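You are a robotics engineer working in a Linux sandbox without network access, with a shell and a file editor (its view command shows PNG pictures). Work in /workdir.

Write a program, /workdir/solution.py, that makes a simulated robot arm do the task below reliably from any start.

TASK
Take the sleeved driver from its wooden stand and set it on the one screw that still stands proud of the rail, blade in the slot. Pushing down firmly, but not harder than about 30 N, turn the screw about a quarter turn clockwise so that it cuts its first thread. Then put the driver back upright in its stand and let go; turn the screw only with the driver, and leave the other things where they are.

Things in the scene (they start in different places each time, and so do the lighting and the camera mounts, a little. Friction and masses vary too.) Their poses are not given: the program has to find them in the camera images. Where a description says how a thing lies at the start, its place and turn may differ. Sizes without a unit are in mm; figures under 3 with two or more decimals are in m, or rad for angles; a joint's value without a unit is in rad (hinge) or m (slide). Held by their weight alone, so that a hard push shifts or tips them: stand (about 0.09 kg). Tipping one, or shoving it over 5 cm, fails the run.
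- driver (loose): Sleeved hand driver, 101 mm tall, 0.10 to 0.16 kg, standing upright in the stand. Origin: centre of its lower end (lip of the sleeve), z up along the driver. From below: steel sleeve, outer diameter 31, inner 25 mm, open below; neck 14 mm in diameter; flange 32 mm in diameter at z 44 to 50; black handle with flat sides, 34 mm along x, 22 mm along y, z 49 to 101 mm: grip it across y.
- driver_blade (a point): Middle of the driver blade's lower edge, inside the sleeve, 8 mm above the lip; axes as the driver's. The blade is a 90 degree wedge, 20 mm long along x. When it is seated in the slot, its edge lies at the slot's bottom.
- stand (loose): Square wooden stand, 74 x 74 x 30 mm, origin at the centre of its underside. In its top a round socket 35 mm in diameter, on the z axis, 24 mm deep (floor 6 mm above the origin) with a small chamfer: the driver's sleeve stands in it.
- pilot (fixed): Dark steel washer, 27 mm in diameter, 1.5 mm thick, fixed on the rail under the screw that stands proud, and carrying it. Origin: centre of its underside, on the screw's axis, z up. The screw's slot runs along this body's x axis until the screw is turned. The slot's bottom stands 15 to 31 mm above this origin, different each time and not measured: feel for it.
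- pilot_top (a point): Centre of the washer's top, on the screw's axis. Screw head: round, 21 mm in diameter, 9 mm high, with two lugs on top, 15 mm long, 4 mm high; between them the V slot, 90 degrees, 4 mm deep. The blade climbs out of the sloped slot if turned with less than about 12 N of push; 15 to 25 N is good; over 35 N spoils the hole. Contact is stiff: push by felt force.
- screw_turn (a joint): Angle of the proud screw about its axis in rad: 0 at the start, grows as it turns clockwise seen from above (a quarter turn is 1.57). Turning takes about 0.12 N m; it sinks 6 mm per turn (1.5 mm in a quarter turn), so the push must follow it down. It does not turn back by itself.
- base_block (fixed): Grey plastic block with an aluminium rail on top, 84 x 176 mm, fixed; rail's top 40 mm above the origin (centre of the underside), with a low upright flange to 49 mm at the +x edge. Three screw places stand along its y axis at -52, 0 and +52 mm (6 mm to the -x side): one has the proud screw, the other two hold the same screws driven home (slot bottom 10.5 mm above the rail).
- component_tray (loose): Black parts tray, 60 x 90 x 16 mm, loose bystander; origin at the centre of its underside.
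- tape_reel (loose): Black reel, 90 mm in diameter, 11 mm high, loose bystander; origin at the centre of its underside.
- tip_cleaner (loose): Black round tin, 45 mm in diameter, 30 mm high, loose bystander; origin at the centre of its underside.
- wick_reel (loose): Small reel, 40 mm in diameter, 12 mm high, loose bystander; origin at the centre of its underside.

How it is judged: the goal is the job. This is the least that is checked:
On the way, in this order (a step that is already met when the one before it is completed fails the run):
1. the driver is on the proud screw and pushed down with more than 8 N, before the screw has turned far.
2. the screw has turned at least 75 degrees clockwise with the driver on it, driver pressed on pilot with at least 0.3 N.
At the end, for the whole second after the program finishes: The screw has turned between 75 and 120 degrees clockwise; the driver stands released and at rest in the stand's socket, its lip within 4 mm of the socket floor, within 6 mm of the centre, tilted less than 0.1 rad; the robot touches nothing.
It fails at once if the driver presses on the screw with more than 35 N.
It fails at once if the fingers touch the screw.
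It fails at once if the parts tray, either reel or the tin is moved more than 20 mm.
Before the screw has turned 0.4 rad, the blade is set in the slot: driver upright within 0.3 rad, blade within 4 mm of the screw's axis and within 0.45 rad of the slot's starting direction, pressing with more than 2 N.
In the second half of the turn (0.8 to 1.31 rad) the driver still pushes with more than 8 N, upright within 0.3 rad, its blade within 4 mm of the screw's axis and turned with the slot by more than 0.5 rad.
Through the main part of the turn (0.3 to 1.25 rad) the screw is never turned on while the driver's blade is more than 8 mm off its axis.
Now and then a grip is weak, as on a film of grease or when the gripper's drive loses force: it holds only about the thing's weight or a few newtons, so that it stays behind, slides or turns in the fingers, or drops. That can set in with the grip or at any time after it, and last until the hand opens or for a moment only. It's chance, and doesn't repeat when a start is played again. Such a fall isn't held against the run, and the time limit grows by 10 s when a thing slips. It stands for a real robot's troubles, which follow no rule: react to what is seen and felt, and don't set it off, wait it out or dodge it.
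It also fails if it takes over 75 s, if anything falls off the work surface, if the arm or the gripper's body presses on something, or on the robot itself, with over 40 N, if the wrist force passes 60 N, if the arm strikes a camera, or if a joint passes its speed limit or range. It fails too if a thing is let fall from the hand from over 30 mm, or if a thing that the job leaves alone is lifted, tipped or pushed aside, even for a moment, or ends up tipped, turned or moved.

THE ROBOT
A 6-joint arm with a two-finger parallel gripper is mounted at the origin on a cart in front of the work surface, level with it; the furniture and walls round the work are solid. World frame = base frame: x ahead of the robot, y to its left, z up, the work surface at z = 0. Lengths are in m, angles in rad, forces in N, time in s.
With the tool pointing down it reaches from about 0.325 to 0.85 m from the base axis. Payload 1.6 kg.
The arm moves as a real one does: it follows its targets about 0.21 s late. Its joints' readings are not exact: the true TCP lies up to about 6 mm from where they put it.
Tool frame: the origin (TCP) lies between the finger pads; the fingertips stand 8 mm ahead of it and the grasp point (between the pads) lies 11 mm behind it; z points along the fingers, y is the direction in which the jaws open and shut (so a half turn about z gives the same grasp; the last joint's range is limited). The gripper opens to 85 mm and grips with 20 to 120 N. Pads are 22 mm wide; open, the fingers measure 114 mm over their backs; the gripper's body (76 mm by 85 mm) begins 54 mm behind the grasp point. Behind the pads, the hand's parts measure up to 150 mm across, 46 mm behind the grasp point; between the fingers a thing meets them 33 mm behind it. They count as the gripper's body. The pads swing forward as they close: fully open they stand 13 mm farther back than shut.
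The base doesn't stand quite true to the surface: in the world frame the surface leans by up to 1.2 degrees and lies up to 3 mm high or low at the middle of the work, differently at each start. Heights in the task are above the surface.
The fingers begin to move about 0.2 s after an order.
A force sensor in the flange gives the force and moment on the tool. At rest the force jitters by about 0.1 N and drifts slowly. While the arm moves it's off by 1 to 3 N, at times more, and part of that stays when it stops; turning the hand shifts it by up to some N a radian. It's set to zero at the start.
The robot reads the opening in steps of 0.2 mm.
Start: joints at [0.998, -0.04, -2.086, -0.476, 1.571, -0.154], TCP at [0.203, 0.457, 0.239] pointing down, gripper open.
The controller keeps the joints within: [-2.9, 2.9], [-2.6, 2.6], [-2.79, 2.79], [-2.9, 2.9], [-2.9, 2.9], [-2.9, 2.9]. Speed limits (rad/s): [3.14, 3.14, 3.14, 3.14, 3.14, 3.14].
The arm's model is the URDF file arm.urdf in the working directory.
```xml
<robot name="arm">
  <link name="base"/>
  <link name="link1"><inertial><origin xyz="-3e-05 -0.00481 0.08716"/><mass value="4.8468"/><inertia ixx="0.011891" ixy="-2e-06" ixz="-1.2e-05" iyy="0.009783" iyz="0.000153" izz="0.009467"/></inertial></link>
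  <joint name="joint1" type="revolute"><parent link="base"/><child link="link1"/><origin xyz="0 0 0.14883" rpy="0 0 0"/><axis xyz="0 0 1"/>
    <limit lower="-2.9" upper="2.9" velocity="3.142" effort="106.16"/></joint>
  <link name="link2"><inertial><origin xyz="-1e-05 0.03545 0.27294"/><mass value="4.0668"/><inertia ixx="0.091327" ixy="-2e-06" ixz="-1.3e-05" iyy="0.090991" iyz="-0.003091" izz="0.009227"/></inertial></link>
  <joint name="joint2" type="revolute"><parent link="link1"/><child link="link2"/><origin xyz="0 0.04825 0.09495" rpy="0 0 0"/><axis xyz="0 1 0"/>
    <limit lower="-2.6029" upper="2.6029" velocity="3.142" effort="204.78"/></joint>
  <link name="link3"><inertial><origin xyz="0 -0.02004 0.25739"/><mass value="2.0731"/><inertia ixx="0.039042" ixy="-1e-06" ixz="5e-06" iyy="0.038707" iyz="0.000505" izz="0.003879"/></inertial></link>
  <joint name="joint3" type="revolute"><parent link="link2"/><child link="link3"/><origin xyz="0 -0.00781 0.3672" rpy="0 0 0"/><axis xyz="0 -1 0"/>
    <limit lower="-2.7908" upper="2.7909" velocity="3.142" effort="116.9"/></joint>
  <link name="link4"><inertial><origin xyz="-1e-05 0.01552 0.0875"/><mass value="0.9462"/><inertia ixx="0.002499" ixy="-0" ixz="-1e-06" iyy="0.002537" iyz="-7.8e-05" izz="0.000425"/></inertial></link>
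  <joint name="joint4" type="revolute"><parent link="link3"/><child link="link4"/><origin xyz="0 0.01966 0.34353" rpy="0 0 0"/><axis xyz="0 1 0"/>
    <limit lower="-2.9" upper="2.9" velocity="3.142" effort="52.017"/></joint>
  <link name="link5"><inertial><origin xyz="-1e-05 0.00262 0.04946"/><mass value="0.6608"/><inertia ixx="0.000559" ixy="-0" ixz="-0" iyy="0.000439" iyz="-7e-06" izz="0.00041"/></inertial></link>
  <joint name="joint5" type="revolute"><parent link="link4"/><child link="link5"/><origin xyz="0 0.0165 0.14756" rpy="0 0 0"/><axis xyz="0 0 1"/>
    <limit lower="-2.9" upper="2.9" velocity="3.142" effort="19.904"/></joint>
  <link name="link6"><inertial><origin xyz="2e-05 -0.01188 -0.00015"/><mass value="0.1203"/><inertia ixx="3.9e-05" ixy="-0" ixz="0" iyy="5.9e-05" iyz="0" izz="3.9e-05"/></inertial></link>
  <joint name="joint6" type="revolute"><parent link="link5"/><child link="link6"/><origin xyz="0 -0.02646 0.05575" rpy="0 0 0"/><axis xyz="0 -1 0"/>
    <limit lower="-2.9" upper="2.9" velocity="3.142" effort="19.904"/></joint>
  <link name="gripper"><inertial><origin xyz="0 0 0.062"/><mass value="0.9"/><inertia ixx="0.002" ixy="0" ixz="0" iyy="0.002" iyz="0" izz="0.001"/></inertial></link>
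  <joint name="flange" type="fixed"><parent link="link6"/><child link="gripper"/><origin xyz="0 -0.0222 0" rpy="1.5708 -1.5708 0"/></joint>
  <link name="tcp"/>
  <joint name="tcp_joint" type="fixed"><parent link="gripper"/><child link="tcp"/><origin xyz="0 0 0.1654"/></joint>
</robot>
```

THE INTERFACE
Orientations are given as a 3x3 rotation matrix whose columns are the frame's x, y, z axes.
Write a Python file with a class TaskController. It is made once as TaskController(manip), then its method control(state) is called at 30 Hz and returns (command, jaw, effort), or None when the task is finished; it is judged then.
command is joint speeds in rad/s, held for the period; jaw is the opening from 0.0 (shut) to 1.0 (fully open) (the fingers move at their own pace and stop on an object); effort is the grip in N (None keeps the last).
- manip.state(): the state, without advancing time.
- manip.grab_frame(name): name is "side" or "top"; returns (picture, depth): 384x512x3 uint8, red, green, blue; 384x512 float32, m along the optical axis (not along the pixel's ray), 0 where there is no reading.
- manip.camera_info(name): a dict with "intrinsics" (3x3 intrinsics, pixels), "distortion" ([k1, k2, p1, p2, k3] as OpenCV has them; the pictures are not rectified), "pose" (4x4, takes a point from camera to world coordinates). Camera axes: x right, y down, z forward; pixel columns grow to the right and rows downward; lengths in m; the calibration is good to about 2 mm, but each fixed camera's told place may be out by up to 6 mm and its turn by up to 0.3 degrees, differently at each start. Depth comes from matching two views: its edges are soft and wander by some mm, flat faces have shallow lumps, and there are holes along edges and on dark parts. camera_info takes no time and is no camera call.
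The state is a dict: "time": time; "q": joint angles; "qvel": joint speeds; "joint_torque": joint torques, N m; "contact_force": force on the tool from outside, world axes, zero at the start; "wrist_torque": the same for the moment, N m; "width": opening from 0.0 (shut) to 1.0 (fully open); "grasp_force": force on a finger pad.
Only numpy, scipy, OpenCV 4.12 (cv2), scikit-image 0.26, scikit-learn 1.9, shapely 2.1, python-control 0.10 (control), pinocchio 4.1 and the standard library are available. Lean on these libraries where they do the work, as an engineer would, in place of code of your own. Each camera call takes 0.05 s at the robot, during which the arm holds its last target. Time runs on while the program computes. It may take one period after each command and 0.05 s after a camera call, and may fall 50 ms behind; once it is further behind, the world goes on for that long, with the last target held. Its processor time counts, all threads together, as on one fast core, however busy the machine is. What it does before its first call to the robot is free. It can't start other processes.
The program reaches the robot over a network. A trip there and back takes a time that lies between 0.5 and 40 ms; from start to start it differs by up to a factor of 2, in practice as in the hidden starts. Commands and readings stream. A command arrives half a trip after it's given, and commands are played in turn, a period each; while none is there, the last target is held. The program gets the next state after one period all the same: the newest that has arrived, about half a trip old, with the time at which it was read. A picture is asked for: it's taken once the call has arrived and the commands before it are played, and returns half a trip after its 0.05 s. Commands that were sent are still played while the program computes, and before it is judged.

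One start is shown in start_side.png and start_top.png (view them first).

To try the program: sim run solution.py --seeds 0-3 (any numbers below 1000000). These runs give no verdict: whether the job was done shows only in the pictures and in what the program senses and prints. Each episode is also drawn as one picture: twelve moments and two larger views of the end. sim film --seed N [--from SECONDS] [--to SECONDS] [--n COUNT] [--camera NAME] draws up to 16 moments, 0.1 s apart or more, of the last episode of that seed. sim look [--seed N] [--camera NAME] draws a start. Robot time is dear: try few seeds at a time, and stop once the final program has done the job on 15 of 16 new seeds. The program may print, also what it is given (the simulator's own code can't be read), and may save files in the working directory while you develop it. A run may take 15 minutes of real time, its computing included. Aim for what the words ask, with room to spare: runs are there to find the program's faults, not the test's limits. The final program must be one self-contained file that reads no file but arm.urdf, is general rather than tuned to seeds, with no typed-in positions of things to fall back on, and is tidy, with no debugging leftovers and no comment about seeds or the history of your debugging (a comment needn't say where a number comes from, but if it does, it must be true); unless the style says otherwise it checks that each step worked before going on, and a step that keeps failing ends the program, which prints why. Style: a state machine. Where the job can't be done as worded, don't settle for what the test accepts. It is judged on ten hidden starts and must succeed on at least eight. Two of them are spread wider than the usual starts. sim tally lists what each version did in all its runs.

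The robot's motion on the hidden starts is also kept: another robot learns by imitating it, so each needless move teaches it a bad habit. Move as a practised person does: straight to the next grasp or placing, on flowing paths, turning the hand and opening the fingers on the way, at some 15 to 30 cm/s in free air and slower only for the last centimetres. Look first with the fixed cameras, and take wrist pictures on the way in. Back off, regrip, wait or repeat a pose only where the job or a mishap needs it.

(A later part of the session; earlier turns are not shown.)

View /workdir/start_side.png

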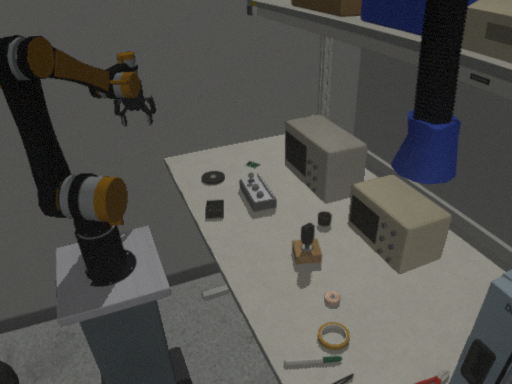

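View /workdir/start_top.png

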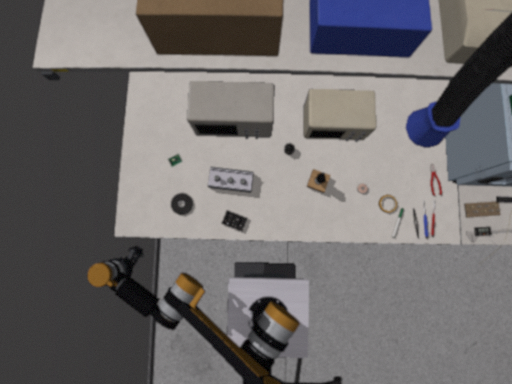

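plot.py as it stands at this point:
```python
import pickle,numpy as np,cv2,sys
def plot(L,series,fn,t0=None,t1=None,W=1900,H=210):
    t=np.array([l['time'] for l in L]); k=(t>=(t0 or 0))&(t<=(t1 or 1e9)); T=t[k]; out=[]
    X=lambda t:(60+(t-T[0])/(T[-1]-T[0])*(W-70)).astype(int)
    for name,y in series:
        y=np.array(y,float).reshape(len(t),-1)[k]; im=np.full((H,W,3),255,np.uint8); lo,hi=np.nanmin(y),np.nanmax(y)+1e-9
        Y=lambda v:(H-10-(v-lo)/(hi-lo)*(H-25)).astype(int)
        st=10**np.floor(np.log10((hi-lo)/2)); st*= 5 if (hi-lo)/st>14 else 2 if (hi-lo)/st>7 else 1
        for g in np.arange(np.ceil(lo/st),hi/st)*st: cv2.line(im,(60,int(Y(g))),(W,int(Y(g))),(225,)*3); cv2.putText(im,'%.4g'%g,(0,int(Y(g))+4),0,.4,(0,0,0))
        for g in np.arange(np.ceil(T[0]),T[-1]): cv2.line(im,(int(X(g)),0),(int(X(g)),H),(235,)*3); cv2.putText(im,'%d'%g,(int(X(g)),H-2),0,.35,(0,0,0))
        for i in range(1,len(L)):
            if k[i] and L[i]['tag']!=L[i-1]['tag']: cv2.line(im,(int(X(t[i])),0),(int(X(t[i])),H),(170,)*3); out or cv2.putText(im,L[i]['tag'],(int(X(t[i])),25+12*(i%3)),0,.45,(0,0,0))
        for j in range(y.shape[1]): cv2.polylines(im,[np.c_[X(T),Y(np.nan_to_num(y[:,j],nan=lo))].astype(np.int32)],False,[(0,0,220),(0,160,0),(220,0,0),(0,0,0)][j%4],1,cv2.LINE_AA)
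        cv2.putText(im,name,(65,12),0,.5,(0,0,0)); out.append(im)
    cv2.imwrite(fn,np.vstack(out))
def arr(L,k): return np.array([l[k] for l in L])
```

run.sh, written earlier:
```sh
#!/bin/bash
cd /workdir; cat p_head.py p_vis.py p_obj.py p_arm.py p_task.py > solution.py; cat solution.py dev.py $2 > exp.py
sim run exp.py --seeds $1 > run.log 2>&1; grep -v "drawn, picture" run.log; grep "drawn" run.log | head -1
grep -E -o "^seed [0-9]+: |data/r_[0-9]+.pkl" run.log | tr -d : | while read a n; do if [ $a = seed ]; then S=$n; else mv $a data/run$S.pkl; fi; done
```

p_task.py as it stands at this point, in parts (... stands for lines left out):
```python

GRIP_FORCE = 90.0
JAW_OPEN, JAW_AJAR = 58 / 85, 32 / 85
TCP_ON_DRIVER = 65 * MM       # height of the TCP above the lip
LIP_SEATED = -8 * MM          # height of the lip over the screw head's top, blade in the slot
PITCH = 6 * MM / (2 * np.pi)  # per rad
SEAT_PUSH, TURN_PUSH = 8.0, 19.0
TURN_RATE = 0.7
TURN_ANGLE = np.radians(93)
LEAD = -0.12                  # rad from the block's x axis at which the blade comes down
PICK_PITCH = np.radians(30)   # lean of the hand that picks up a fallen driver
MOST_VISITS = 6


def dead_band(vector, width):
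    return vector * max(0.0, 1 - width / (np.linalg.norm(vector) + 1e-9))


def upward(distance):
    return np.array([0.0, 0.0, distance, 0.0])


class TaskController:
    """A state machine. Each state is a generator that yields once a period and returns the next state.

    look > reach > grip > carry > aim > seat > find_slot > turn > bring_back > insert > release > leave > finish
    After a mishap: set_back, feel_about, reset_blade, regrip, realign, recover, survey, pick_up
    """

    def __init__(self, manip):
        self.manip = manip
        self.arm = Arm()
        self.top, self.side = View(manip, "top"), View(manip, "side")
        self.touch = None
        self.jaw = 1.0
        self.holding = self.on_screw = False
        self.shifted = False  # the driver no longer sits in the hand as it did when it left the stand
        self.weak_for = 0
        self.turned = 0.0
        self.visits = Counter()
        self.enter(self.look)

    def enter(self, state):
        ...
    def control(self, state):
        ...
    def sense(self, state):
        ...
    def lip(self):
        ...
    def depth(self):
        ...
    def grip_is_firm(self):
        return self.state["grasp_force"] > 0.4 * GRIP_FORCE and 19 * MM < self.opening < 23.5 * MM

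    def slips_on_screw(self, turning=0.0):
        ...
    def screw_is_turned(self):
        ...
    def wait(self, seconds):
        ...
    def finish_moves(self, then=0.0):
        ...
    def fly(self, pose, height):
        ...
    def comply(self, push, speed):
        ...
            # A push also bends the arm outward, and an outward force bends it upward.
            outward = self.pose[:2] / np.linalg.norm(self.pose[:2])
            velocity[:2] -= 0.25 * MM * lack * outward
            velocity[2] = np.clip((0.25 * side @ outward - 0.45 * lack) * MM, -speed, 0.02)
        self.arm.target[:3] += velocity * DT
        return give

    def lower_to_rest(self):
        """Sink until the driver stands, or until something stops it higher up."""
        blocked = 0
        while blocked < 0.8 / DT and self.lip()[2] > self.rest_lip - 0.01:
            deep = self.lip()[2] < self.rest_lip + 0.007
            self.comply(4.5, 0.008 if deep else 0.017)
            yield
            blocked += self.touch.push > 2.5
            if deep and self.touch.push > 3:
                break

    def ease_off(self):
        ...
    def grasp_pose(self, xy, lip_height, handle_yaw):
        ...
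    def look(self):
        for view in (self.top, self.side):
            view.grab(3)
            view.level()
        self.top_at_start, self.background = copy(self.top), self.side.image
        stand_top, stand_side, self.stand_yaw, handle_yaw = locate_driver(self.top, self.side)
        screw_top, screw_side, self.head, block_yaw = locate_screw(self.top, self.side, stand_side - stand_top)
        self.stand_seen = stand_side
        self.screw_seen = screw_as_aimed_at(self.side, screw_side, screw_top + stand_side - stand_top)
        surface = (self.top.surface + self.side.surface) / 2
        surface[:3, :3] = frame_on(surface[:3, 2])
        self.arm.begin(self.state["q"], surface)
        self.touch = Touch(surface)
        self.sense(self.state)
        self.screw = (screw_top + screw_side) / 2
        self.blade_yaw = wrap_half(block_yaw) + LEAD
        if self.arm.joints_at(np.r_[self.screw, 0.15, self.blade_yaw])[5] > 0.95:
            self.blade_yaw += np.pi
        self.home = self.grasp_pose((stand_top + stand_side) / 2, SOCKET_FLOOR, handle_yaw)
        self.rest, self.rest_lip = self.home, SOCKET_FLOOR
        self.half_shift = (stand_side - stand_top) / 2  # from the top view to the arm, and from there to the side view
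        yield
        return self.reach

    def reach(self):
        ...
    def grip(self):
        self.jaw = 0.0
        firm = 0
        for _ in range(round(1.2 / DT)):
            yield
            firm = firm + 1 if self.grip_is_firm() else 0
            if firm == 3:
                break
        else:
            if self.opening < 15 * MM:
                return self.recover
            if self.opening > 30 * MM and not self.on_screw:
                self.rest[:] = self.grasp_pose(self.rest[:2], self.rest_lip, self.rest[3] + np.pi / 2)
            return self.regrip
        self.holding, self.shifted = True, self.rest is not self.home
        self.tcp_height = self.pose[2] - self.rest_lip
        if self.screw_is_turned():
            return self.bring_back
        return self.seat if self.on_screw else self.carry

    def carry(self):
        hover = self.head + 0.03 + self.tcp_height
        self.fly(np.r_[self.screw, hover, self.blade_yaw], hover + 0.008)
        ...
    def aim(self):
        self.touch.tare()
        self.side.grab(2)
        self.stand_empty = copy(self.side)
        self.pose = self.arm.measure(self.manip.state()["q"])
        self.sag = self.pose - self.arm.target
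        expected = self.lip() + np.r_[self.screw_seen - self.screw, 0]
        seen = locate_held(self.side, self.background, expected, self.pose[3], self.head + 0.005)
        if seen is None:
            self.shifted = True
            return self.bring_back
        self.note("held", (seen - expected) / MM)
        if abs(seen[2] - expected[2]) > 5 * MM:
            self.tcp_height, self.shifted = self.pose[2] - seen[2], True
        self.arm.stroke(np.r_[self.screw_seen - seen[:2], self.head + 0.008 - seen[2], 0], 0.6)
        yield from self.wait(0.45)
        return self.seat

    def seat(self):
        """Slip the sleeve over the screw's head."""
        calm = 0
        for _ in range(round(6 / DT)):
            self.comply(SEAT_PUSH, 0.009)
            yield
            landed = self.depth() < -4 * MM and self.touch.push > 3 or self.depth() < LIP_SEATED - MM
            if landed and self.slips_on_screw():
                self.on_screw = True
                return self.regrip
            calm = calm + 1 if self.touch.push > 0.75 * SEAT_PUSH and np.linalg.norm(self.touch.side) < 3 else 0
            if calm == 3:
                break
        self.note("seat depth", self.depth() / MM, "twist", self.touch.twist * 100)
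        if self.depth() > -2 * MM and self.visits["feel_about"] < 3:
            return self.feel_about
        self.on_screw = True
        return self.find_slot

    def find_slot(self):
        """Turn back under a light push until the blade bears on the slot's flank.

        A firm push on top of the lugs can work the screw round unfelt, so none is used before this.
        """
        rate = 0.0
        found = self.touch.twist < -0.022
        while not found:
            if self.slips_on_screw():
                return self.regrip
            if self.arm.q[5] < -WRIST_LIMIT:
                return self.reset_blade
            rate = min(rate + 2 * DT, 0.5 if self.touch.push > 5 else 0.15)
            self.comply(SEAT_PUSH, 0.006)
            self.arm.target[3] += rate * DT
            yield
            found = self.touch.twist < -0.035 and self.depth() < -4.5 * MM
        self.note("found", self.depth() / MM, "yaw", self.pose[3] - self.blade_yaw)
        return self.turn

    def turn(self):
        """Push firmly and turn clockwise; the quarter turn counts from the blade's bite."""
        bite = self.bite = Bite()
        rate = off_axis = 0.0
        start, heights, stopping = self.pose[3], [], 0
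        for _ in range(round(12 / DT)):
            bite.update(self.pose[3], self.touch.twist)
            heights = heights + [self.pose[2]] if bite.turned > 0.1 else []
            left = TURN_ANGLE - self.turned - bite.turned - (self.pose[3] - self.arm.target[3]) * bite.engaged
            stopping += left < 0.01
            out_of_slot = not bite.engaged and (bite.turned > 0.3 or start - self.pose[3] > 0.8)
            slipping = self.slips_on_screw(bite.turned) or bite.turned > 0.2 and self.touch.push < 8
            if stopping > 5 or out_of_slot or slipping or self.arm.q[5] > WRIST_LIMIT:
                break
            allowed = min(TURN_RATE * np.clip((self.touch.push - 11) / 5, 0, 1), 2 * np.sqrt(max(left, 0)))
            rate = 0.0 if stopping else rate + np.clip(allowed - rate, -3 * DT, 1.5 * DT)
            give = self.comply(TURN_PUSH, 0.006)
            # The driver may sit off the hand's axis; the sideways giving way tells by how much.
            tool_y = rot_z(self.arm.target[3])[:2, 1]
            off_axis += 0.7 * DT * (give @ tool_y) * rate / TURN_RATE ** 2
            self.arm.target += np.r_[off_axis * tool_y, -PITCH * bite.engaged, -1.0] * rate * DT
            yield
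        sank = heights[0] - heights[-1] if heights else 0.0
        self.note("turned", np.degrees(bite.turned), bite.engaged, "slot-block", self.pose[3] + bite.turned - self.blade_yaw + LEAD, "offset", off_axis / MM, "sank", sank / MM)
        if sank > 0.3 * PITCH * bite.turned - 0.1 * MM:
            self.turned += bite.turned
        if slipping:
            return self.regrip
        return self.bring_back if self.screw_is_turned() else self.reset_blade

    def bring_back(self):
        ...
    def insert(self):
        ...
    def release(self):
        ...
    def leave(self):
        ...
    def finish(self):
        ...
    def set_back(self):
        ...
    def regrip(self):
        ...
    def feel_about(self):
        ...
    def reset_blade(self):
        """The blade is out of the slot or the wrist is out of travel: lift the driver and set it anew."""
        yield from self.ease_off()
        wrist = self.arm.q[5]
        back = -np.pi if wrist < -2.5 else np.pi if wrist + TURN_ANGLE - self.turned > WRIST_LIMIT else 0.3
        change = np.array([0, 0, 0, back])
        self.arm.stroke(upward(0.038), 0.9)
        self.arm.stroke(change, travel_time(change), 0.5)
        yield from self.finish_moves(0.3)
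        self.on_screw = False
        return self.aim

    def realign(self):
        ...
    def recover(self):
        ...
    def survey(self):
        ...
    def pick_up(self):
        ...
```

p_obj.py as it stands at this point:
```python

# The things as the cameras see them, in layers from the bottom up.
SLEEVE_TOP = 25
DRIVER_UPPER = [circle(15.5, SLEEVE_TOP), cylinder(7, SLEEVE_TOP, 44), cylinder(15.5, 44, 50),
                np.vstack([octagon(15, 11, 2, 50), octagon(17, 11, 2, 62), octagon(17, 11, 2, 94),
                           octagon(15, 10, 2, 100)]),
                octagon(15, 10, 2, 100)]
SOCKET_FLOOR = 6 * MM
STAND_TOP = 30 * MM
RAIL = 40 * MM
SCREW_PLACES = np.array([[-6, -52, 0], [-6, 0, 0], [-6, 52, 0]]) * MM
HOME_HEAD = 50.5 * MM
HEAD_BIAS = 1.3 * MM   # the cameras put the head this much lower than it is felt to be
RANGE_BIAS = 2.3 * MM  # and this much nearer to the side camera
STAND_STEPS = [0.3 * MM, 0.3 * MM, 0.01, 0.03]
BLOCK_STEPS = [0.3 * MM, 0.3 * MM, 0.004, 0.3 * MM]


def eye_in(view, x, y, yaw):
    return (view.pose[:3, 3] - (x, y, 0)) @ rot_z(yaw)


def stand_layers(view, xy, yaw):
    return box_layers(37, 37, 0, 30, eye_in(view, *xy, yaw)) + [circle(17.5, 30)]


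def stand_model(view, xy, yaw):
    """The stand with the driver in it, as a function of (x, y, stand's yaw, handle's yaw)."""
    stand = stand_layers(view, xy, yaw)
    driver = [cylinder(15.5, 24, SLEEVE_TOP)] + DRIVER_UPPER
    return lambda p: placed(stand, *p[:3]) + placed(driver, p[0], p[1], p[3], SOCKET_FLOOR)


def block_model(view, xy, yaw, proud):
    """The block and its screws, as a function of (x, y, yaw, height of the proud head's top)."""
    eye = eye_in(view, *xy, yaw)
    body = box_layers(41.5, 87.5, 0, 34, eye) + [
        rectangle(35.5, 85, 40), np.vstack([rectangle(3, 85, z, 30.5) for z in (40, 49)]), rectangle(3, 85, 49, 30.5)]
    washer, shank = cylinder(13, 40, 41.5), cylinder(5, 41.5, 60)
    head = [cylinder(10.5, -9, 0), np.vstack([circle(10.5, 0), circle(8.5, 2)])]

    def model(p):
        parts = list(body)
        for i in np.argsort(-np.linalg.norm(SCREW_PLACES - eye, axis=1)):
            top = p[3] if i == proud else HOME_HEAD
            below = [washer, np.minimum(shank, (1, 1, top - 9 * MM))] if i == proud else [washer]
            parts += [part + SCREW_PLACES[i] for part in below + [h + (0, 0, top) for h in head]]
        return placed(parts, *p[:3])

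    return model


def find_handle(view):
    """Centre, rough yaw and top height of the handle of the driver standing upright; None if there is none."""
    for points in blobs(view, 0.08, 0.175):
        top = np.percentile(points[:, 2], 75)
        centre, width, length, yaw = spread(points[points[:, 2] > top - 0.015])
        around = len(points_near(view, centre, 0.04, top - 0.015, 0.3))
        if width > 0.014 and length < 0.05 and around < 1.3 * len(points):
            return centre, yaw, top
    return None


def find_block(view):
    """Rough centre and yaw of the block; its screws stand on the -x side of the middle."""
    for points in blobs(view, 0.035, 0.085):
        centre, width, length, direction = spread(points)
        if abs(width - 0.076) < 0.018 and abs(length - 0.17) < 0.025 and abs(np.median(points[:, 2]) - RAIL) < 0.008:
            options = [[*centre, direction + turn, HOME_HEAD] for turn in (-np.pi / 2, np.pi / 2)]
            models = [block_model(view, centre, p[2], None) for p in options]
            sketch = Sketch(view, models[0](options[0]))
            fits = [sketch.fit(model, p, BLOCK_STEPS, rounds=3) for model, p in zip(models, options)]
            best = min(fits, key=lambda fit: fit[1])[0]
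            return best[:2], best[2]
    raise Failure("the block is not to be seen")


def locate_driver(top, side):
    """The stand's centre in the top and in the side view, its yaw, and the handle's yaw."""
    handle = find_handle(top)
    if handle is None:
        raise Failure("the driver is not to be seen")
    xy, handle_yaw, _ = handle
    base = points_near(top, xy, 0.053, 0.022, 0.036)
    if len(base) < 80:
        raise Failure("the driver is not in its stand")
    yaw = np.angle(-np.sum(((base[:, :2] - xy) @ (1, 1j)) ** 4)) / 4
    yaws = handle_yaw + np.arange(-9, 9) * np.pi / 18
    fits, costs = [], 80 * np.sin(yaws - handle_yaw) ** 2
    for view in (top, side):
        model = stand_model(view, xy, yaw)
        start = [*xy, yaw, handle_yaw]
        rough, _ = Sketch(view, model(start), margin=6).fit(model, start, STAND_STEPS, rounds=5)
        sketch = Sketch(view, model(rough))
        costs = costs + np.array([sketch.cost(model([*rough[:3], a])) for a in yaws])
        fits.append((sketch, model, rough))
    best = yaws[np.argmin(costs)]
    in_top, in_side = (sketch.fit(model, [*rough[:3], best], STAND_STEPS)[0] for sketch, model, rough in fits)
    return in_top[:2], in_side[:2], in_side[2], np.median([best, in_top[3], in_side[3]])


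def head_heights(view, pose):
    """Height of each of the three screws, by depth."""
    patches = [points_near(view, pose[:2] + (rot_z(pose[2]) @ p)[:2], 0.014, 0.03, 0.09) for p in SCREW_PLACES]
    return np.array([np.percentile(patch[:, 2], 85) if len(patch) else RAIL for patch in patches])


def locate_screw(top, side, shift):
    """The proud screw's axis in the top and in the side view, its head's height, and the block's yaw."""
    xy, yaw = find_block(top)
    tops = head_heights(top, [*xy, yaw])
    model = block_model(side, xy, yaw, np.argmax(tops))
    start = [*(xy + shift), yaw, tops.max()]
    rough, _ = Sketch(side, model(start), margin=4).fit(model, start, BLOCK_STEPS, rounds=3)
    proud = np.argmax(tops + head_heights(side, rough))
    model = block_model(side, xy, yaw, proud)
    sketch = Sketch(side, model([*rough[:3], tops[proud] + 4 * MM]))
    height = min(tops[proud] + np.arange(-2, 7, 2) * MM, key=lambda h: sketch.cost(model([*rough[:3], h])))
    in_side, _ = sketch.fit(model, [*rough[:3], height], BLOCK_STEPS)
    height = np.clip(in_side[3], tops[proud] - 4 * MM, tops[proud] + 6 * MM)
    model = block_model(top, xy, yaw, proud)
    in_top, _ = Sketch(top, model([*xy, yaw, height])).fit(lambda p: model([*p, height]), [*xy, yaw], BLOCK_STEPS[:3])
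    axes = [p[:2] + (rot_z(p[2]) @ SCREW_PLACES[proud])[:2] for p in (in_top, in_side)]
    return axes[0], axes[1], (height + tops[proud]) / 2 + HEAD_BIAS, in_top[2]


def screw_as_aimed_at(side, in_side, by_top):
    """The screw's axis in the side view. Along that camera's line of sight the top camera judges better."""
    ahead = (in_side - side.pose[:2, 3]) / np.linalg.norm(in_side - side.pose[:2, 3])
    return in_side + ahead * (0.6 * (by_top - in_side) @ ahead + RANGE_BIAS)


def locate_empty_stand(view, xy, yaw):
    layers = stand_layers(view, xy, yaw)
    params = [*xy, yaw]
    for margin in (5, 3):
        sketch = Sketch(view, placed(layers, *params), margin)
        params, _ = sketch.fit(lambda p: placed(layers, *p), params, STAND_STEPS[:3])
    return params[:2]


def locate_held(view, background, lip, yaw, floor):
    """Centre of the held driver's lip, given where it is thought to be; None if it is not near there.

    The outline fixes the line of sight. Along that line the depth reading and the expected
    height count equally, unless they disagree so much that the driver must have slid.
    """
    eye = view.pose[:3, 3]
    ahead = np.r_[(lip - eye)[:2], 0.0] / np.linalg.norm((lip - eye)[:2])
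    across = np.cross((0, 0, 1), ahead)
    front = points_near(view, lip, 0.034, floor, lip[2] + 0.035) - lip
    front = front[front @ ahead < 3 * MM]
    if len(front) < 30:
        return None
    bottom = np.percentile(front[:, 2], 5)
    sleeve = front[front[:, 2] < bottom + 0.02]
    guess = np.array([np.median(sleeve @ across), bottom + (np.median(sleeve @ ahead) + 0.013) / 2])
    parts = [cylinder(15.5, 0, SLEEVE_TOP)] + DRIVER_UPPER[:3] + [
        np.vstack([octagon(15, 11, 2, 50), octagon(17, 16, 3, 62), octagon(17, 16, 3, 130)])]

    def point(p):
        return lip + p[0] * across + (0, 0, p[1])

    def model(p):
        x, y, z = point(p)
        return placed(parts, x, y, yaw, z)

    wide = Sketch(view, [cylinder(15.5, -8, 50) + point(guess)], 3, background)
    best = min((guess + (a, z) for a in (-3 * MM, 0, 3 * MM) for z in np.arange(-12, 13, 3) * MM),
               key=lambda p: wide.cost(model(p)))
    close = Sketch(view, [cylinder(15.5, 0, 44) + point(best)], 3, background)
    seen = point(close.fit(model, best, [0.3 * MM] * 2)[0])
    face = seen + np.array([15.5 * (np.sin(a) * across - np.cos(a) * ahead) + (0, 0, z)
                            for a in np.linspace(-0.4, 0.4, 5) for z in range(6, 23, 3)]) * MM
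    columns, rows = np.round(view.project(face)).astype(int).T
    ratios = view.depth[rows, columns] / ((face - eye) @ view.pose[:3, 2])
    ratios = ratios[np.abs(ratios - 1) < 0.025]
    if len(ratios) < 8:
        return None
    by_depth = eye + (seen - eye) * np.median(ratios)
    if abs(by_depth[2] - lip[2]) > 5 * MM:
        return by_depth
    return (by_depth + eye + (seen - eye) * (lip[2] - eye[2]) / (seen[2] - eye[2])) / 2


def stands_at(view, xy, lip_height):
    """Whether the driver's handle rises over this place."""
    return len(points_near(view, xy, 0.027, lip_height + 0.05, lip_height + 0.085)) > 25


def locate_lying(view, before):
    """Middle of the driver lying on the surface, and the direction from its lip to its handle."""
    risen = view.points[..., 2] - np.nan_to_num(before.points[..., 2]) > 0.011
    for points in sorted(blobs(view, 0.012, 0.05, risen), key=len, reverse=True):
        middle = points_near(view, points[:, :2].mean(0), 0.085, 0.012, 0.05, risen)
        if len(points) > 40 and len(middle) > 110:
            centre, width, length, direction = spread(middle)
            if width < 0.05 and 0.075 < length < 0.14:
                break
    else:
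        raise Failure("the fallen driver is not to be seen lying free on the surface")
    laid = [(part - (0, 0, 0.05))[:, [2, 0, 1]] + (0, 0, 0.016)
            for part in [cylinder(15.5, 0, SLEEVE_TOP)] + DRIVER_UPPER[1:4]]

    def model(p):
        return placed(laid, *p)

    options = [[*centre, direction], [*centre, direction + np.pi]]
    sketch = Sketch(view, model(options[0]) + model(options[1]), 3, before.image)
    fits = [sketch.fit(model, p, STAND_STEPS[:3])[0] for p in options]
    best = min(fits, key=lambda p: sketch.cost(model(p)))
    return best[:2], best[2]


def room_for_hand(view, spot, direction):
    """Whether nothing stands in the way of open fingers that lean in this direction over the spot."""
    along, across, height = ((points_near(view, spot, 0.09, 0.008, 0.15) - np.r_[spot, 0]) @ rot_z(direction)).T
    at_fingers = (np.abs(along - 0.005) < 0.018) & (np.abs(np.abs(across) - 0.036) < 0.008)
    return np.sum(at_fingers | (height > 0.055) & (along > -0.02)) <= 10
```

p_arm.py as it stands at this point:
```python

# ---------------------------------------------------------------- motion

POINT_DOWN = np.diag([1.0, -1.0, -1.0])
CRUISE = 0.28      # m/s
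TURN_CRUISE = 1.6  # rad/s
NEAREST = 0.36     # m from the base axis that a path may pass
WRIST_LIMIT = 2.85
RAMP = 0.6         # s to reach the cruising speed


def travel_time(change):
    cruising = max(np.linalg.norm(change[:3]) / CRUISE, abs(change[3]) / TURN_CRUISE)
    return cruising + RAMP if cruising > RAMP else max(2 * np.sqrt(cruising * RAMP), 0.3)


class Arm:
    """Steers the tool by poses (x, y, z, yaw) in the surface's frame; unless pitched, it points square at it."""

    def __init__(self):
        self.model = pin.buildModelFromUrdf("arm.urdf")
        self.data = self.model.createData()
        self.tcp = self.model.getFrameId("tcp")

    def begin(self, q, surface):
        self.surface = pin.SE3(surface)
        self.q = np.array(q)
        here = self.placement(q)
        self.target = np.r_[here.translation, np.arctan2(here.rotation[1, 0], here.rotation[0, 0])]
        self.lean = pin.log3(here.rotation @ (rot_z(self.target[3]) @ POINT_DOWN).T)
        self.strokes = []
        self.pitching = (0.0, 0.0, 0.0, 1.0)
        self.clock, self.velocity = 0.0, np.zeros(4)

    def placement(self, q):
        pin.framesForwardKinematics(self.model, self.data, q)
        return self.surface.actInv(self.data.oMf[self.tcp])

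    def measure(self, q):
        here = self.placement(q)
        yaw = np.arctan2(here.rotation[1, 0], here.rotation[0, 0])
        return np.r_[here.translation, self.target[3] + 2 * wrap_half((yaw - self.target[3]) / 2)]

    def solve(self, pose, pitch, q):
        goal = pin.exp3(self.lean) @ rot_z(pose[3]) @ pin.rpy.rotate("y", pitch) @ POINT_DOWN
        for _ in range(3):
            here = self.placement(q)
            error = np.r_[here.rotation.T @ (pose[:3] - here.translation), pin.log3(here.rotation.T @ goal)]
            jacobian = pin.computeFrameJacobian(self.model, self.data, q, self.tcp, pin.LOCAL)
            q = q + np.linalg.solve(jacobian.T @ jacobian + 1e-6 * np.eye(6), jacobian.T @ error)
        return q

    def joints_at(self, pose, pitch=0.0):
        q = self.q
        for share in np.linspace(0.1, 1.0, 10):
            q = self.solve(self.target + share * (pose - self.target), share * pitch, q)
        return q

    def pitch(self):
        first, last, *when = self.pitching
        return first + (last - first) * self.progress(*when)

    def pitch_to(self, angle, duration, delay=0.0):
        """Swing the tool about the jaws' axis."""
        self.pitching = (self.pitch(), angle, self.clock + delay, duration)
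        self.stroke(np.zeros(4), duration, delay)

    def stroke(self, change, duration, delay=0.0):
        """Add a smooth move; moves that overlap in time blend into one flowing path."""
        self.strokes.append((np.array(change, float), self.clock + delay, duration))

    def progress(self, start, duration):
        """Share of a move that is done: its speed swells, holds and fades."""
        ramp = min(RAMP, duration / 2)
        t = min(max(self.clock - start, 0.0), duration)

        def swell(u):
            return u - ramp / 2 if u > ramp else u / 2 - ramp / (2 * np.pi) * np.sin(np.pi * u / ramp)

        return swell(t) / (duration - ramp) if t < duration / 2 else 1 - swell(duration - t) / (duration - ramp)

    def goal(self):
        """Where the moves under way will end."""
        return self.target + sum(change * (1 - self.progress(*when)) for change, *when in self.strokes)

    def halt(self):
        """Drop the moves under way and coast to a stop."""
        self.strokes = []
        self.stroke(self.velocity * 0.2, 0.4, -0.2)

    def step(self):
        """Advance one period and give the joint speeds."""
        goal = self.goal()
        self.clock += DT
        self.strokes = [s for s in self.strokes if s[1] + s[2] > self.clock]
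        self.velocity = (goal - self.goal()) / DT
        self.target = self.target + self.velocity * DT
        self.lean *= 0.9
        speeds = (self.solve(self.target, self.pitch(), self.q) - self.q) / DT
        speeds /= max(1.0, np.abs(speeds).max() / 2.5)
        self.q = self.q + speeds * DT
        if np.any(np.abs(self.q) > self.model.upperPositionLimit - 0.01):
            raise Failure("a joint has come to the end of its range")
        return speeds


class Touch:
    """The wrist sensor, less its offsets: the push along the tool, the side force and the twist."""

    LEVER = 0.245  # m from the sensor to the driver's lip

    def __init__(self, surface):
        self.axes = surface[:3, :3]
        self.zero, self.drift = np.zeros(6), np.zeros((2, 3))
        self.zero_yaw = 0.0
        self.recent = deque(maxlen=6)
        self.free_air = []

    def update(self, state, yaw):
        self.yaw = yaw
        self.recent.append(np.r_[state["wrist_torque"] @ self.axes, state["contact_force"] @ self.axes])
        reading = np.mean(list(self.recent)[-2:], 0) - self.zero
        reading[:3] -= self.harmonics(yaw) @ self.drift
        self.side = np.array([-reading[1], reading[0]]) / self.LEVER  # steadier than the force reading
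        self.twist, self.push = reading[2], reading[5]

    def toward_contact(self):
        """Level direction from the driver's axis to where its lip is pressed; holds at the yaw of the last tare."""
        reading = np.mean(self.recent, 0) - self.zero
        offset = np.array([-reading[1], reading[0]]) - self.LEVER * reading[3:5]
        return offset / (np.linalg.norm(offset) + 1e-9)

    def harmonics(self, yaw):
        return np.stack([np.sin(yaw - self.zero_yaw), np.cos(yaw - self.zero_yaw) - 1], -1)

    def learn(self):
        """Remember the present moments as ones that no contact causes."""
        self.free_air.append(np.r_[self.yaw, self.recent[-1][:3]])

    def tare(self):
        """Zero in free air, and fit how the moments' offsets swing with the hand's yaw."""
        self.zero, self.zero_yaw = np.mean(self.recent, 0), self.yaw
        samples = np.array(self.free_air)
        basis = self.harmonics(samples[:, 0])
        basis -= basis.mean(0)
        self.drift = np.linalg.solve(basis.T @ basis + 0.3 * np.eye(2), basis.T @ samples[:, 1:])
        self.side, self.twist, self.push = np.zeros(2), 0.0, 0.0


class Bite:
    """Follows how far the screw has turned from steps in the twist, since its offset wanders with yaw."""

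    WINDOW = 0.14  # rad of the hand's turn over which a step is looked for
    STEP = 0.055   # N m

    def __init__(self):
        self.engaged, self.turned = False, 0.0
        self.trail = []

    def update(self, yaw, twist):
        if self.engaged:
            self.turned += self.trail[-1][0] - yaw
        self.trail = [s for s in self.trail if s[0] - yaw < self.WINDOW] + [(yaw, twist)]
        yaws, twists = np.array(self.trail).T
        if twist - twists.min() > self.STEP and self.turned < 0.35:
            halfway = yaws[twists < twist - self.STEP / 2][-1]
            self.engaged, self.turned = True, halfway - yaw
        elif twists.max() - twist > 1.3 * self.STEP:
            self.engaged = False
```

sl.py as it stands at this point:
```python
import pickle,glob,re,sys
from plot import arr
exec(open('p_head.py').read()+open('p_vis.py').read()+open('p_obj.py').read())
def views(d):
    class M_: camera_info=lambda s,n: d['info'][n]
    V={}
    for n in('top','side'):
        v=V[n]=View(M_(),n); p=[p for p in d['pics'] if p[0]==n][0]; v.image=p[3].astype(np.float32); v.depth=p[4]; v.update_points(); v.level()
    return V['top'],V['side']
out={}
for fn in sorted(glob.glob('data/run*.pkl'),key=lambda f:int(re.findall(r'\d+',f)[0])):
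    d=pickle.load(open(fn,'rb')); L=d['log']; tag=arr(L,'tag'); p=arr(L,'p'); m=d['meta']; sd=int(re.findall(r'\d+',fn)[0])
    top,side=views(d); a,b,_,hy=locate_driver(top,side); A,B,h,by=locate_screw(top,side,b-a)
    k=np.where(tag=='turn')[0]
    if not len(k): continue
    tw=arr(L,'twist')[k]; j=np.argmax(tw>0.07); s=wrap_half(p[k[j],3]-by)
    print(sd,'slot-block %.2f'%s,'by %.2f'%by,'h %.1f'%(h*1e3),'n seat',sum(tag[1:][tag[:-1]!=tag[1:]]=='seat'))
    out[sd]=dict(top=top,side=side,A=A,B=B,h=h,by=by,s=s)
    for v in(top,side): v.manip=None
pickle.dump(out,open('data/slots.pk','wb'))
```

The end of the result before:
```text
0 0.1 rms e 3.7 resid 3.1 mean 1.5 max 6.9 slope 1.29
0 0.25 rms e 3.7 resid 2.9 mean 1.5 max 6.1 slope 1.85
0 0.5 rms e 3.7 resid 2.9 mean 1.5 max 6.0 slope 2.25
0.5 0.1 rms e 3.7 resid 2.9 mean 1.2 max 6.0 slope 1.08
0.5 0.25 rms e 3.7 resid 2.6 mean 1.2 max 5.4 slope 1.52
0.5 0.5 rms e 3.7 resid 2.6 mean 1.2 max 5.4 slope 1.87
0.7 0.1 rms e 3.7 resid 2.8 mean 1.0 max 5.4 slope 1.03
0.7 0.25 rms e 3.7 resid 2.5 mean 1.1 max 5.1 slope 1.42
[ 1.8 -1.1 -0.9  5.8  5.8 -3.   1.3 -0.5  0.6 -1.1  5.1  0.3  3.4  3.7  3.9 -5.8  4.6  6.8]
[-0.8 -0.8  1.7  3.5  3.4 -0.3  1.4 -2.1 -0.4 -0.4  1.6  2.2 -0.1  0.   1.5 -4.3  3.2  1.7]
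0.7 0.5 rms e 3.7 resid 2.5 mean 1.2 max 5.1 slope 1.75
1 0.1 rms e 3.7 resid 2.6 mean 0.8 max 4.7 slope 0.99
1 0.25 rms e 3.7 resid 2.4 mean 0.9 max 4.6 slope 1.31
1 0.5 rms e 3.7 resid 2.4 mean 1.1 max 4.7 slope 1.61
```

```bash
cd /workdir && cp p_task.py p_task.bak && cp p_arm.py p_arm.bak && python3 - <<'E'
def sub(f,a,b):
    s=open(f).read(); assert s.count(a)==1,(f,a,s.count(a)); open(f,'w').write(s.replace(a,b))
T='p_task.py'
sub(T,'LEAD = -0.12 ','LEAD = -0.25 ')
sub(T,'> 0.4 * GRIP_FORCE and 19','> 0.75 * GRIP_FORCE and 19')
sub(T,'''        self.turned = 0.0
        self.visits''','''        self.turned = 0.0
        self.off_axis = 0.0   # the driver's place in the hand, along the tool's x axis
        self.visits''')
sub(T,'''        if abs(seen[2] - expected[2]) > 5 * MM:
            self.tcp_height, self.shifted = self.pose[2] - seen[2], True
''','''        if abs(seen[2] - expected[2]) > SLIDE:
            self.tcp_height, self.shifted = self.pose[2] - seen[2], True
        elif not self.shifted and not self.off_axis:
            self.off_axis = grip_offset(self.home, self.pose, seen - expected)
            self.note("offset guess", self.off_axis / MM)
''')
sub(T,'''class TaskController:''','''def grip_offset(grasp, hover, surprise):
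    """Estimate how far off the hand's axis the driver was taken, from how far it is seen from where expected.

    Both stem from one error in the hand's place, which keeps its radial and tangential parts.
    """
    at_grasp, at_hover = (rot_z(p[3] - np.arctan2(p[1], p[0]))[:2, :2] for p in (grasp, hover))
    effect = np.array([at_hover[:, 0] - at_grasp[:, 0], at_hover[:, 1]])
    error = np.linalg.solve(effect.T @ effect + 0.15 * np.eye(2), effect.T @ (surprise @ rot_z(hover[3]))[:2])
    return -error @ at_grasp[:, 0]


class TaskController:''')
sub(T,'''    def lower_to_rest(self):''','''    def twirl(self, rate, push):
        """One period of turning about the driver's axis under a push; giving way sideways tells where that axis is."""
        give = self.comply(push, 0.006)
        tool_y = rot_z(self.arm.target[3])[:2, 1]
        self.off_axis -= 0.7 * DT * (give @ tool_y) * rate / TURN_RATE ** 2
        self.arm.target += np.r_[-self.off_axis * tool_y, 0.0, 1.0] * rate * DT

    def lower_to_rest(self):''')
sub(T,'''        if self.depth() > -2 * MM and self.visits["feel_about"] < 3:''','''        if self.depth() > -2.7 * MM and abs(self.touch.twist) < BEARING and self.visits["feel_about"] < 3:''')
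sub(T,'''TURN_RATE = 0.7
''','''BEARING = 0.025               # N m of twist that show the blade to bear on a flank of the slot
TURN_RATE = 0.7
''')
s=open(T).read(); a=s.index('        rate = 0.0\n        found ='); b=s.index('        sank = heights[0]')
s=s[:a]+'''        start, highest, rate = self.pose[3], self.touch.twist, 0.0
        found = self.touch.twist < -1.4 * BEARING
        while not found:
            if self.slips_on_screw():
                return self.regrip
            if self.arm.q[5] < -WRIST_LIMIT or self.pose[3] - start > 1.3:
                self.retry_yaw = start - 0.4
                return self.reset_blade
            rate = min(rate + 2 * DT, 0.55 if self.touch.push > 5 else 0.2)
            self.twirl(rate, SEAT_PUSH)
            yield
            highest = max(highest, self.touch.twist)
            found = self.touch.twist < min(-1.4 * BEARING, highest - 2.2 * BEARING)
        self.note("found", self.depth() / MM, "yaw", self.pose[3] - self.blade_yaw)
        return self.turn

    def turn(self):
        """Push firmly and turn clockwise; the quarter turn counts from the blade's bite."""
        bite = self.bite = Bite()
        start, rate, heights = self.pose[3], 0.0, []
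        stopping = loose = 0
        for _ in range(round(12 / DT)):
            bite.update(self.pose[3], self.touch.twist)
            heights = heights + [self.pose[2]] if bite.turned > 0.1 else []
            left = TURN_ANGLE - self.turned - bite.turned - (self.pose[3] - self.arm.target[3]) * bite.engaged
            stopping += left < 0.01
            loose = loose + 1 if not bite.engaged and abs(self.touch.twist) < BEARING else 0
            out_of_slot = not bite.engaged and (bite.turned > 0.3 or start - self.pose[3] > 0.8) or loose > 0.35 / DT
            slipping = self.slips_on_screw(bite.turned) or bite.turned > 0.2 and self.touch.push < 8
            if stopping > 5 or out_of_slot or slipping or self.arm.q[5] > WRIST_LIMIT:
                break
            allowed = TURN_RATE * np.interp(self.touch.push, (11, 16, 22, 26), (0, 1, 1, 0.2))
            allowed = min(allowed, 2 * np.sqrt(max(left, 0)))
            rate = 0.0 if stopping else rate + np.clip(allowed - rate, -3 * DT, 1.5 * DT)
            self.twirl(-rate, SEAT_PUSH if loose else TURN_PUSH)
            self.arm.target[2] -= PITCH * rate * DT * bite.engaged
            yield
'''+s[b:]
open(T,'w').write(s)
sub(T,'"offset", off_axis / MM','"offset", self.off_axis / MM')
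sub(T,'''        return self.bring_back if self.screw_is_turned() else self.reset_blade
''','''        if self.screw_is_turned():
            return self.bring_back
        if loose and not bite.turned:
            return self.find_slot
        self.retry_yaw = self.pose[3]
        return self.reset_blade
''')
sub(T,'''        wrist = self.arm.q[5]
        back = -np.pi if wrist < -2.5 else np.pi if wrist + TURN_ANGLE - self.turned > WRIST_LIMIT else 0.3
        change = np.array([0, 0, 0, back])
''','''        change = np.array([0, 0, 0, self.retry_yaw - self.arm.goal()[3]])
        wrist = self.arm.q[5] - change[3]
        if wrist < 1.0 - WRIST_LIMIT:
            change[3] -= np.pi
        elif wrist + TURN_ANGLE - self.turned > WRIST_LIMIT:
            change[3] += np.pi
''')
O='p_obj.py'
sub(O,'> 5 * MM:\n        return by_depth','> SLIDE:\n        return by_depth')
sub(O,'STAND_STEPS = [','SLIDE = 2.5 * MM       # least slide of the held driver that the side camera can tell\nSTAND_STEPS = [')
A='p_arm.py'
sub(A,'''    WINDOW = 0.14  # rad of the hand's turn over which a step is looked for
    STEP = 0.055   # N m
''','''    WINDOW = 0.2             # rad of the hand's turn over which a step is looked for
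    RISE, FALL = 0.1, 0.08   # N m
''')
sub(A,'''        if twist - twists.min() > self.STEP and self.turned < 0.35:
            halfway = yaws[twists < twist - self.STEP / 2][-1]
            self.engaged, self.turned = True, halfway - yaw
        elif twists.max() - twist > 1.3 * self.STEP:''','''        if twist - twists.min() > self.RISE and self.turned < 0.35:
            self.engaged, self.turned = True, yaws[twists < twist - 0.03][-1] - yaw
        elif twists.max() - twist > self.FALL:''')
E
cat > bt.py <<'E'
import pickle,glob,re
from plot import arr
exec(open('p_head.py').read()+open('p_arm.py').read())
for fn in sorted(glob.glob('data/run*.pkl'),key=lambda f:int(re.findall(r'\d+',f)[0])):
    L=pickle.load(open(fn,'rb'))['log']; tag=arr(L,'tag'); out=[]; b=None
    for i,l in enumerate(L):
        if l['tag']=='turn':
            if b is None: b=Bite(); lo=ml=0; st=0; dis=0
            was=b.engaged; b.update(l['p'][3],l['twist']); lo=lo+1 if not b.engaged and abs(l['twist'])<.025 else 0; ml=max(ml,lo); tw=np.array(b.trail)[:,1]; st=max(st,tw[-1]-tw.min()); dis=max(dis,tw.max()-tw[-1]) if b.engaged else dis
        elif b is not None: out.append('new %.0f old %.0f loose %d rise %.2f fall %.3f'%(np.degrees(b.turned),np.degrees(L[i-1].get('turned',0)),ml,st,dis)); b=None
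    print(fn,out)
E
python3 bt.py
```

```text
data/run0.pkl ['new 91 old 91 loose 1 rise 0.18 fall 0.013']
data/run1.pkl ['new 180 old 0 loose 32 rise 0.15 fall 0.030']
data/run2.pkl ['new 91 old 0 loose 20 rise 0.12 fall 0.014']
data/run3.pkl ['new 92 old 91 loose 1 rise 0.20 fall 0.014']
data/run4.pkl ['new 89 old 0 loose 21 rise 0.15 fall 0.012']
data/run5.pkl ['new 97 old 0 loose 3 rise 0.22 fall 0.037']
data/run6.pkl ['new 92 old 91 loose 1 rise 0.21 fall 0.023']
data/run7.pkl ['new 91 old 0 loose 3 rise 0.20 fall 0.011']
data/run9.pkl ['new 90 old 90 loose 1 rise 0.21 fall 0.013']
data/run11.pkl []
data/run17.pkl ['new 91 old 91 loose 28 rise 0.18 fall 0.018']
data/run18.pkl ['new 92 old 91 loose 28 rise 0.21 fall 0.020']
data/run19.pkl ['new 90 old 90 loose 1 rise 0.22 fall 0.022']
data/run20.pkl ['new 91 old 90 loose 1 rise 0.20 fall 0.017']
data/run21.pkl ['new 91 old 91 loose 1 rise 0.23 fall 0.030']
data/run22.pkl ['new 89 old 90 loose 1 rise 0.24 fall 0.018']
data/run23.pkl ['new 90 old 90 loose 2 rise 0.23 fall 0.045']
data/run24.pkl ['new 90 old 90 loose 1 rise 0.19 fall 0.027']
data/run25.pkl ['new 90 old 90 loose 0 rise 0.22 fall 0.021']
data/run26.pkl ['new 91 old 90 loose 1 rise 0.20 fall 0.034']
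data/run27.pkl ['new 90 old 90 loose 1 rise 0.23 fall 0.016']
data/run28.pkl ['new 90 old 90 loose 1 rise 0.20 fall 0.017']
data/run29.pkl ['new 0 old 26 loose 20 rise 0.07 fall 0.000', 'new 12 old 7 loose 23 rise 0.12 fall 0.048', 'new 57 old 57 loose 1 rise 0.23 fall 0.017']
data/run30.pkl ['new 90 old 90 loose 0 rise 0.23 fall 0.025']
data/run31.pkl ['new 90 old 91 loose 1 rise 0.19 fall 0.027']
data/run32.pkl ['new 91 old 91 loose 1 rise 0.22 fall 0.034']
data/run33.pkl ['new 90 old 90 loose 2 rise 0.20 fall 0.019']
data/run34.pkl ['new 91 old 91 loose 0 rise 0.22 fall 0.021']
data/run35.pkl ['new 0 old 0 loose 49 rise 0.05 fall 0.000', 'new 90 old 90 loose 1 rise 0.21 fall 0.025']
data/run36.pkl ['new 89 old 90 loose 1 rise 0.22 fall 0.025']
```

```bash
cd /workdir && python3 - <<'E'
def sub(f,a,b):
    s=open(f).read(); assert s.count(a)==1,(f,a,s.count(a)); open(f,'w').write(s.replace(a,b))
T='p_task.py'
sub(T,'start, highest, rate = self.pose[3], self.touch.twist, 0.0','start, highest, rate = self.pose[3], 0.0, 0.0')
sub(T,'self.retry_yaw = start - 0.4\n','self.retry_yaw = start - 0.4 if self.pose[3] - start > 1.3 else self.pose[3]\n')
sub(T,'self.retry_yaw = self.pose[3]\n        return self.reset','self.retry_yaw = self.pose[3] if bite.engaged else self.pose[3] + 0.3\n        return self.reset')
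sub(T,'[5] > 0.95:','[5] > 1.1:')
sub(T,'''        self.tcp_height = self.pose[2] - self.rest_lip
''','''        self.tcp_height = self.pose[2] - self.rest_lip
        self.off_axis *= self.on_screw
''')
E
./run.sh 32,35,29,33,18,37,38,39
```

```text
seed 32: ran (34.2 s, 0.19 s of it while the program computed)
  peaks (forces smoothed over 0.04 s; joint_speed as a share of its limit): {'wrist_N': 23.28, 'joint_speed': 0.64}
  printed:
      18.2 held [-4.97  7.    0.85]
      18.2 offset guess -4.79
      20.8 seat depth -7.64 twist 5.52
      21.9 found -9.35 yaw 0.33
      25.3 turned 90.6 1.0 slot-block 0.02 offset -5.04 sank 1.4
      31.4 inserted 5.95
    Done: screw turned by about 91 degrees, driver back in its stand.
    data/r_9913344.pkl look@0.0 reach@0.5 grip@4.0 carry@4.5 set_back@4.7 release@13.9 regrip@14.3 grip@15.1 carry@15.6 aim@18.2 seat@18.8 find_slot@20.8 turn@21.9 bring_back@25.3 insert@28.9 release@31.4 leave@31.8 finish@32.8
      turn: push max 24.7, side max 3.7, twist med 0.092
      held: width 21.0..21.0 force 88..91
seed 35: ran (43.78 s, 0.3 s of it while the program computed)
  peaks (forces smoothed over 0.04 s; joint_speed as a share of its limit): {'wrist_N': 17.72, 'joint_speed': 0.42}
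  printed:
      28.0 held [ 0.5  -0.1   0.68]
      28.0 offset guess -0.02
      31.1 seat depth -8.67 twist -3.87
      31.1 found -8.67 yaw -0.0
      34.8 turned 91.2 1.0 slot-block -0.5 offset 3.63 sank 1.39
      40.9 inserted 5.96
    Done: screw turned by about 91 degrees, driver back in its stand.
    data/r_9631302.pkl look@0.0 reach@0.6 grip@4.9 carry@5.5 set_back@5.7 release@23.4 regrip@23.8 grip@24.5 carry@25.0 aim@28.0 seat@28.6 turn@31.1 bring_back@34.8 insert@38.4 release@40.9 leave@41.3 finish@42.3
      turn: push max 19.1, side max 4.6, twist med 0.155
      held: width 21.0..21.0 force 88..90
seed 29: ran (23.67 s, 0.26 s of it while the program computed)
  peaks (forces smoothed over 0.04 s; joint_speed as a share of its limit): {'wrist_N': 21.33, 'joint_speed': 0.62}
  printed:
      7.7 held [-1.51 -5.39  0.55]
      7.7 offset guess 5.05
      10.1 seat depth -0.51 twist -0.9
      10.1 feel [-0.05 -1.  ]
      12.0 seat depth -8.22 twist -4.69
      12.0 found -8.22 yaw 0.0
      15.0 turned 90.86 1.0 slot-block -0.31 offset 2.25 sank 1.41
      20.8 inserted 6.0
    Done: screw turned by about 91 degrees, driver back in its stand.
    data/r_425108.pkl look@0.0 reach@0.6 grip@4.6 carry@5.1 aim@7.7 seat@8.2 feel_about@10.1 seat@10.8 turn@12.0 bring_back@15.0 insert@18.4 release@20.8 leave@21.2 finish@22.2
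      turn: push max 22.7, side max 4.2, twist med 0.146
      held: width 21.0..21.0 force 87..90
seed 33: ran (23.22 s, 0.32 s of it while the program computed)
  peaks (forces smoothed over 0.04 s; joint_speed as a share of its limit): {'wrist_N': 17.52, 'joint_speed': 0.63}
  printed:
      8.0 held [ 1.8  -8.06  0.16]
      8.0 offset guess 5.65
      10.1 seat depth -3.0 twist -1.06
      11.4 found -5.78 yaw 0.43
      14.7 turned 90.79 1.0 slot-block 0.14 offset 7.43 sank 1.36
      20.4 inserted 5.98
    Done: screw turned by about 91 degrees, driver back in its stand.
    data/r_737843.pkl look@0.0 reach@0.7 grip@4.9 carry@5.4 aim@8.0 seat@8.6 find_slot@10.1 turn@11.4 bring_back@14.7 insert@18.0 release@20.4 leave@20.8 finish@21.8
      turn: push max 19.3, side max 2.8, twist med 0.127
      held: width 21.0..21.0 force 88..90
seed 18: ran (26.4 s, 0.39 s of it while the program computed)
  peaks (forces smoothed over 0.04 s; joint_speed as a share of its limit): {'wrist_N': 18.82, 'joint_speed': 0.63}
  printed:
      8.0 held [-2.33 -1.11  2.91]
      10.4 seat depth 3.09 twist 0.36
      10.4 feel [-0.56 -0.83]
      12.7 seat depth -3.7 twist -7.41
      12.7 found -3.7 yaw 0.0
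      16.7 turned 90.86 1.0 slot-block -0.5 offset 0.85 sank 1.35
      20.5 realign [ 2.31  1.91 -3.57] stand moved [-2.22  3.21]
      23.6 inserted 5.36
    Done: screw turned by about 91 degrees, driver back in its stand.
    data/r_9497480.pkl look@0.0 reach@0.7 grip@4.7 carry@5.3 aim@8.0 seat@8.6 feel_about@10.4 seat@10.9 turn@12.7 bring_back@16.7 realign@20.3 insert@21.3 release@23.6 leave@24.0 finish@25.0
      turn: push max 20.2, side max 2.8, twist med 0.117
      held: width 21.0..21.0 force 88..91
seed 37: ran (23.78 s, 0.17 s of it while the program computed)
  peaks (forces smoothed over 0.04 s; joint_speed as a share of its limit): {'wrist_N': 18.72, 'joint_speed': 0.5}
  printed:
      8.3 held [ 0.27 -2.92  0.56]
      8.3 offset guess 2.31
      11.7 seat depth -8.81 twist -4.88
      11.7 found -8.81 yaw -0.0
      14.9 turned 91.08 1.0 slot-block -0.32 offset -0.01 sank 1.39
      20.9 inserted 5.99
    Done: screw turned by about 91 degrees, driver back in its stand.
    data/r_9888797.pkl look@0.0 reach@0.5 grip@4.7 carry@5.3 aim@8.3 seat@8.9 turn@11.7 bring_back@14.9 insert@18.5 release@20.9 leave@21.4 finish@22.4
      turn: push max 20.2, side max 3.3, twist med 0.102
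      held: width 21.0..21.0 force 88..91
seed 38: ran (23.02 s, 0.22 s of it while the program computed)
  peaks (forces smoothed over 0.04 s; joint_speed as a share of its limit): {'wrist_N': 18.67, 'joint_speed': 0.63}
  printed:
      7.6 held [ 1.1  -0.91  0.32]
      7.6 offset guess 0.37
      10.2 seat depth -7.11 twist 3.89
      11.3 found -8.69 yaw 0.33
      14.6 turned 90.59 1.0 slot-block 0.02 offset -0.69 sank 1.36
      20.2 inserted 5.99
    Done: screw turned by about 91 degrees, driver back in its stand.
    data/r_9841951.pkl look@0.0 reach@0.6 grip@4.6 carry@5.2 aim@7.6 seat@8.2 find_slot@10.2 turn@11.3 bring_back@14.6 insert@17.8 release@20.2 leave@20.6 finish@21.6
      turn: push max 20.5, side max 2.5, twist med 0.059
      held: width 21.0..21.0 force 88..91
seed 39: ran (24.44 s, 0.23 s of it while the program computed)
  peaks (forces smoothed over 0.04 s; joint_speed as a share of its limit): {'wrist_N': 24.98, 'joint_speed': 0.65}
  printed:
      8.0 held [-1.03 -5.83 -0.63]
      8.0 offset guess 5.3
      11.5 seat depth -7.95 twist 5.82
      12.0 found -8.09 yaw 0.09
      15.8 turned 90.86 1.0 slot-block -0.24 offset 0.17 sank 1.44
      21.6 inserted 5.98
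    Done: screw turned by about 91 degrees, driver back in its stand.
    data/r_9315628.pkl look@0.0 reach@0.6 grip@4.7 carry@5.3 aim@8.0 seat@8.5 find_slot@11.5 turn@12.0 bring_back@15.8 insert@19.2 release@21.6 leave@22.0 finish@23.0
      turn: push max 25.1, side max 8.1, twist med 0.151
      held: width 21.0..21.0 force 88..92
8 run
seed 18 drawn, picture: /workdir/pics/film_116_18.png
```

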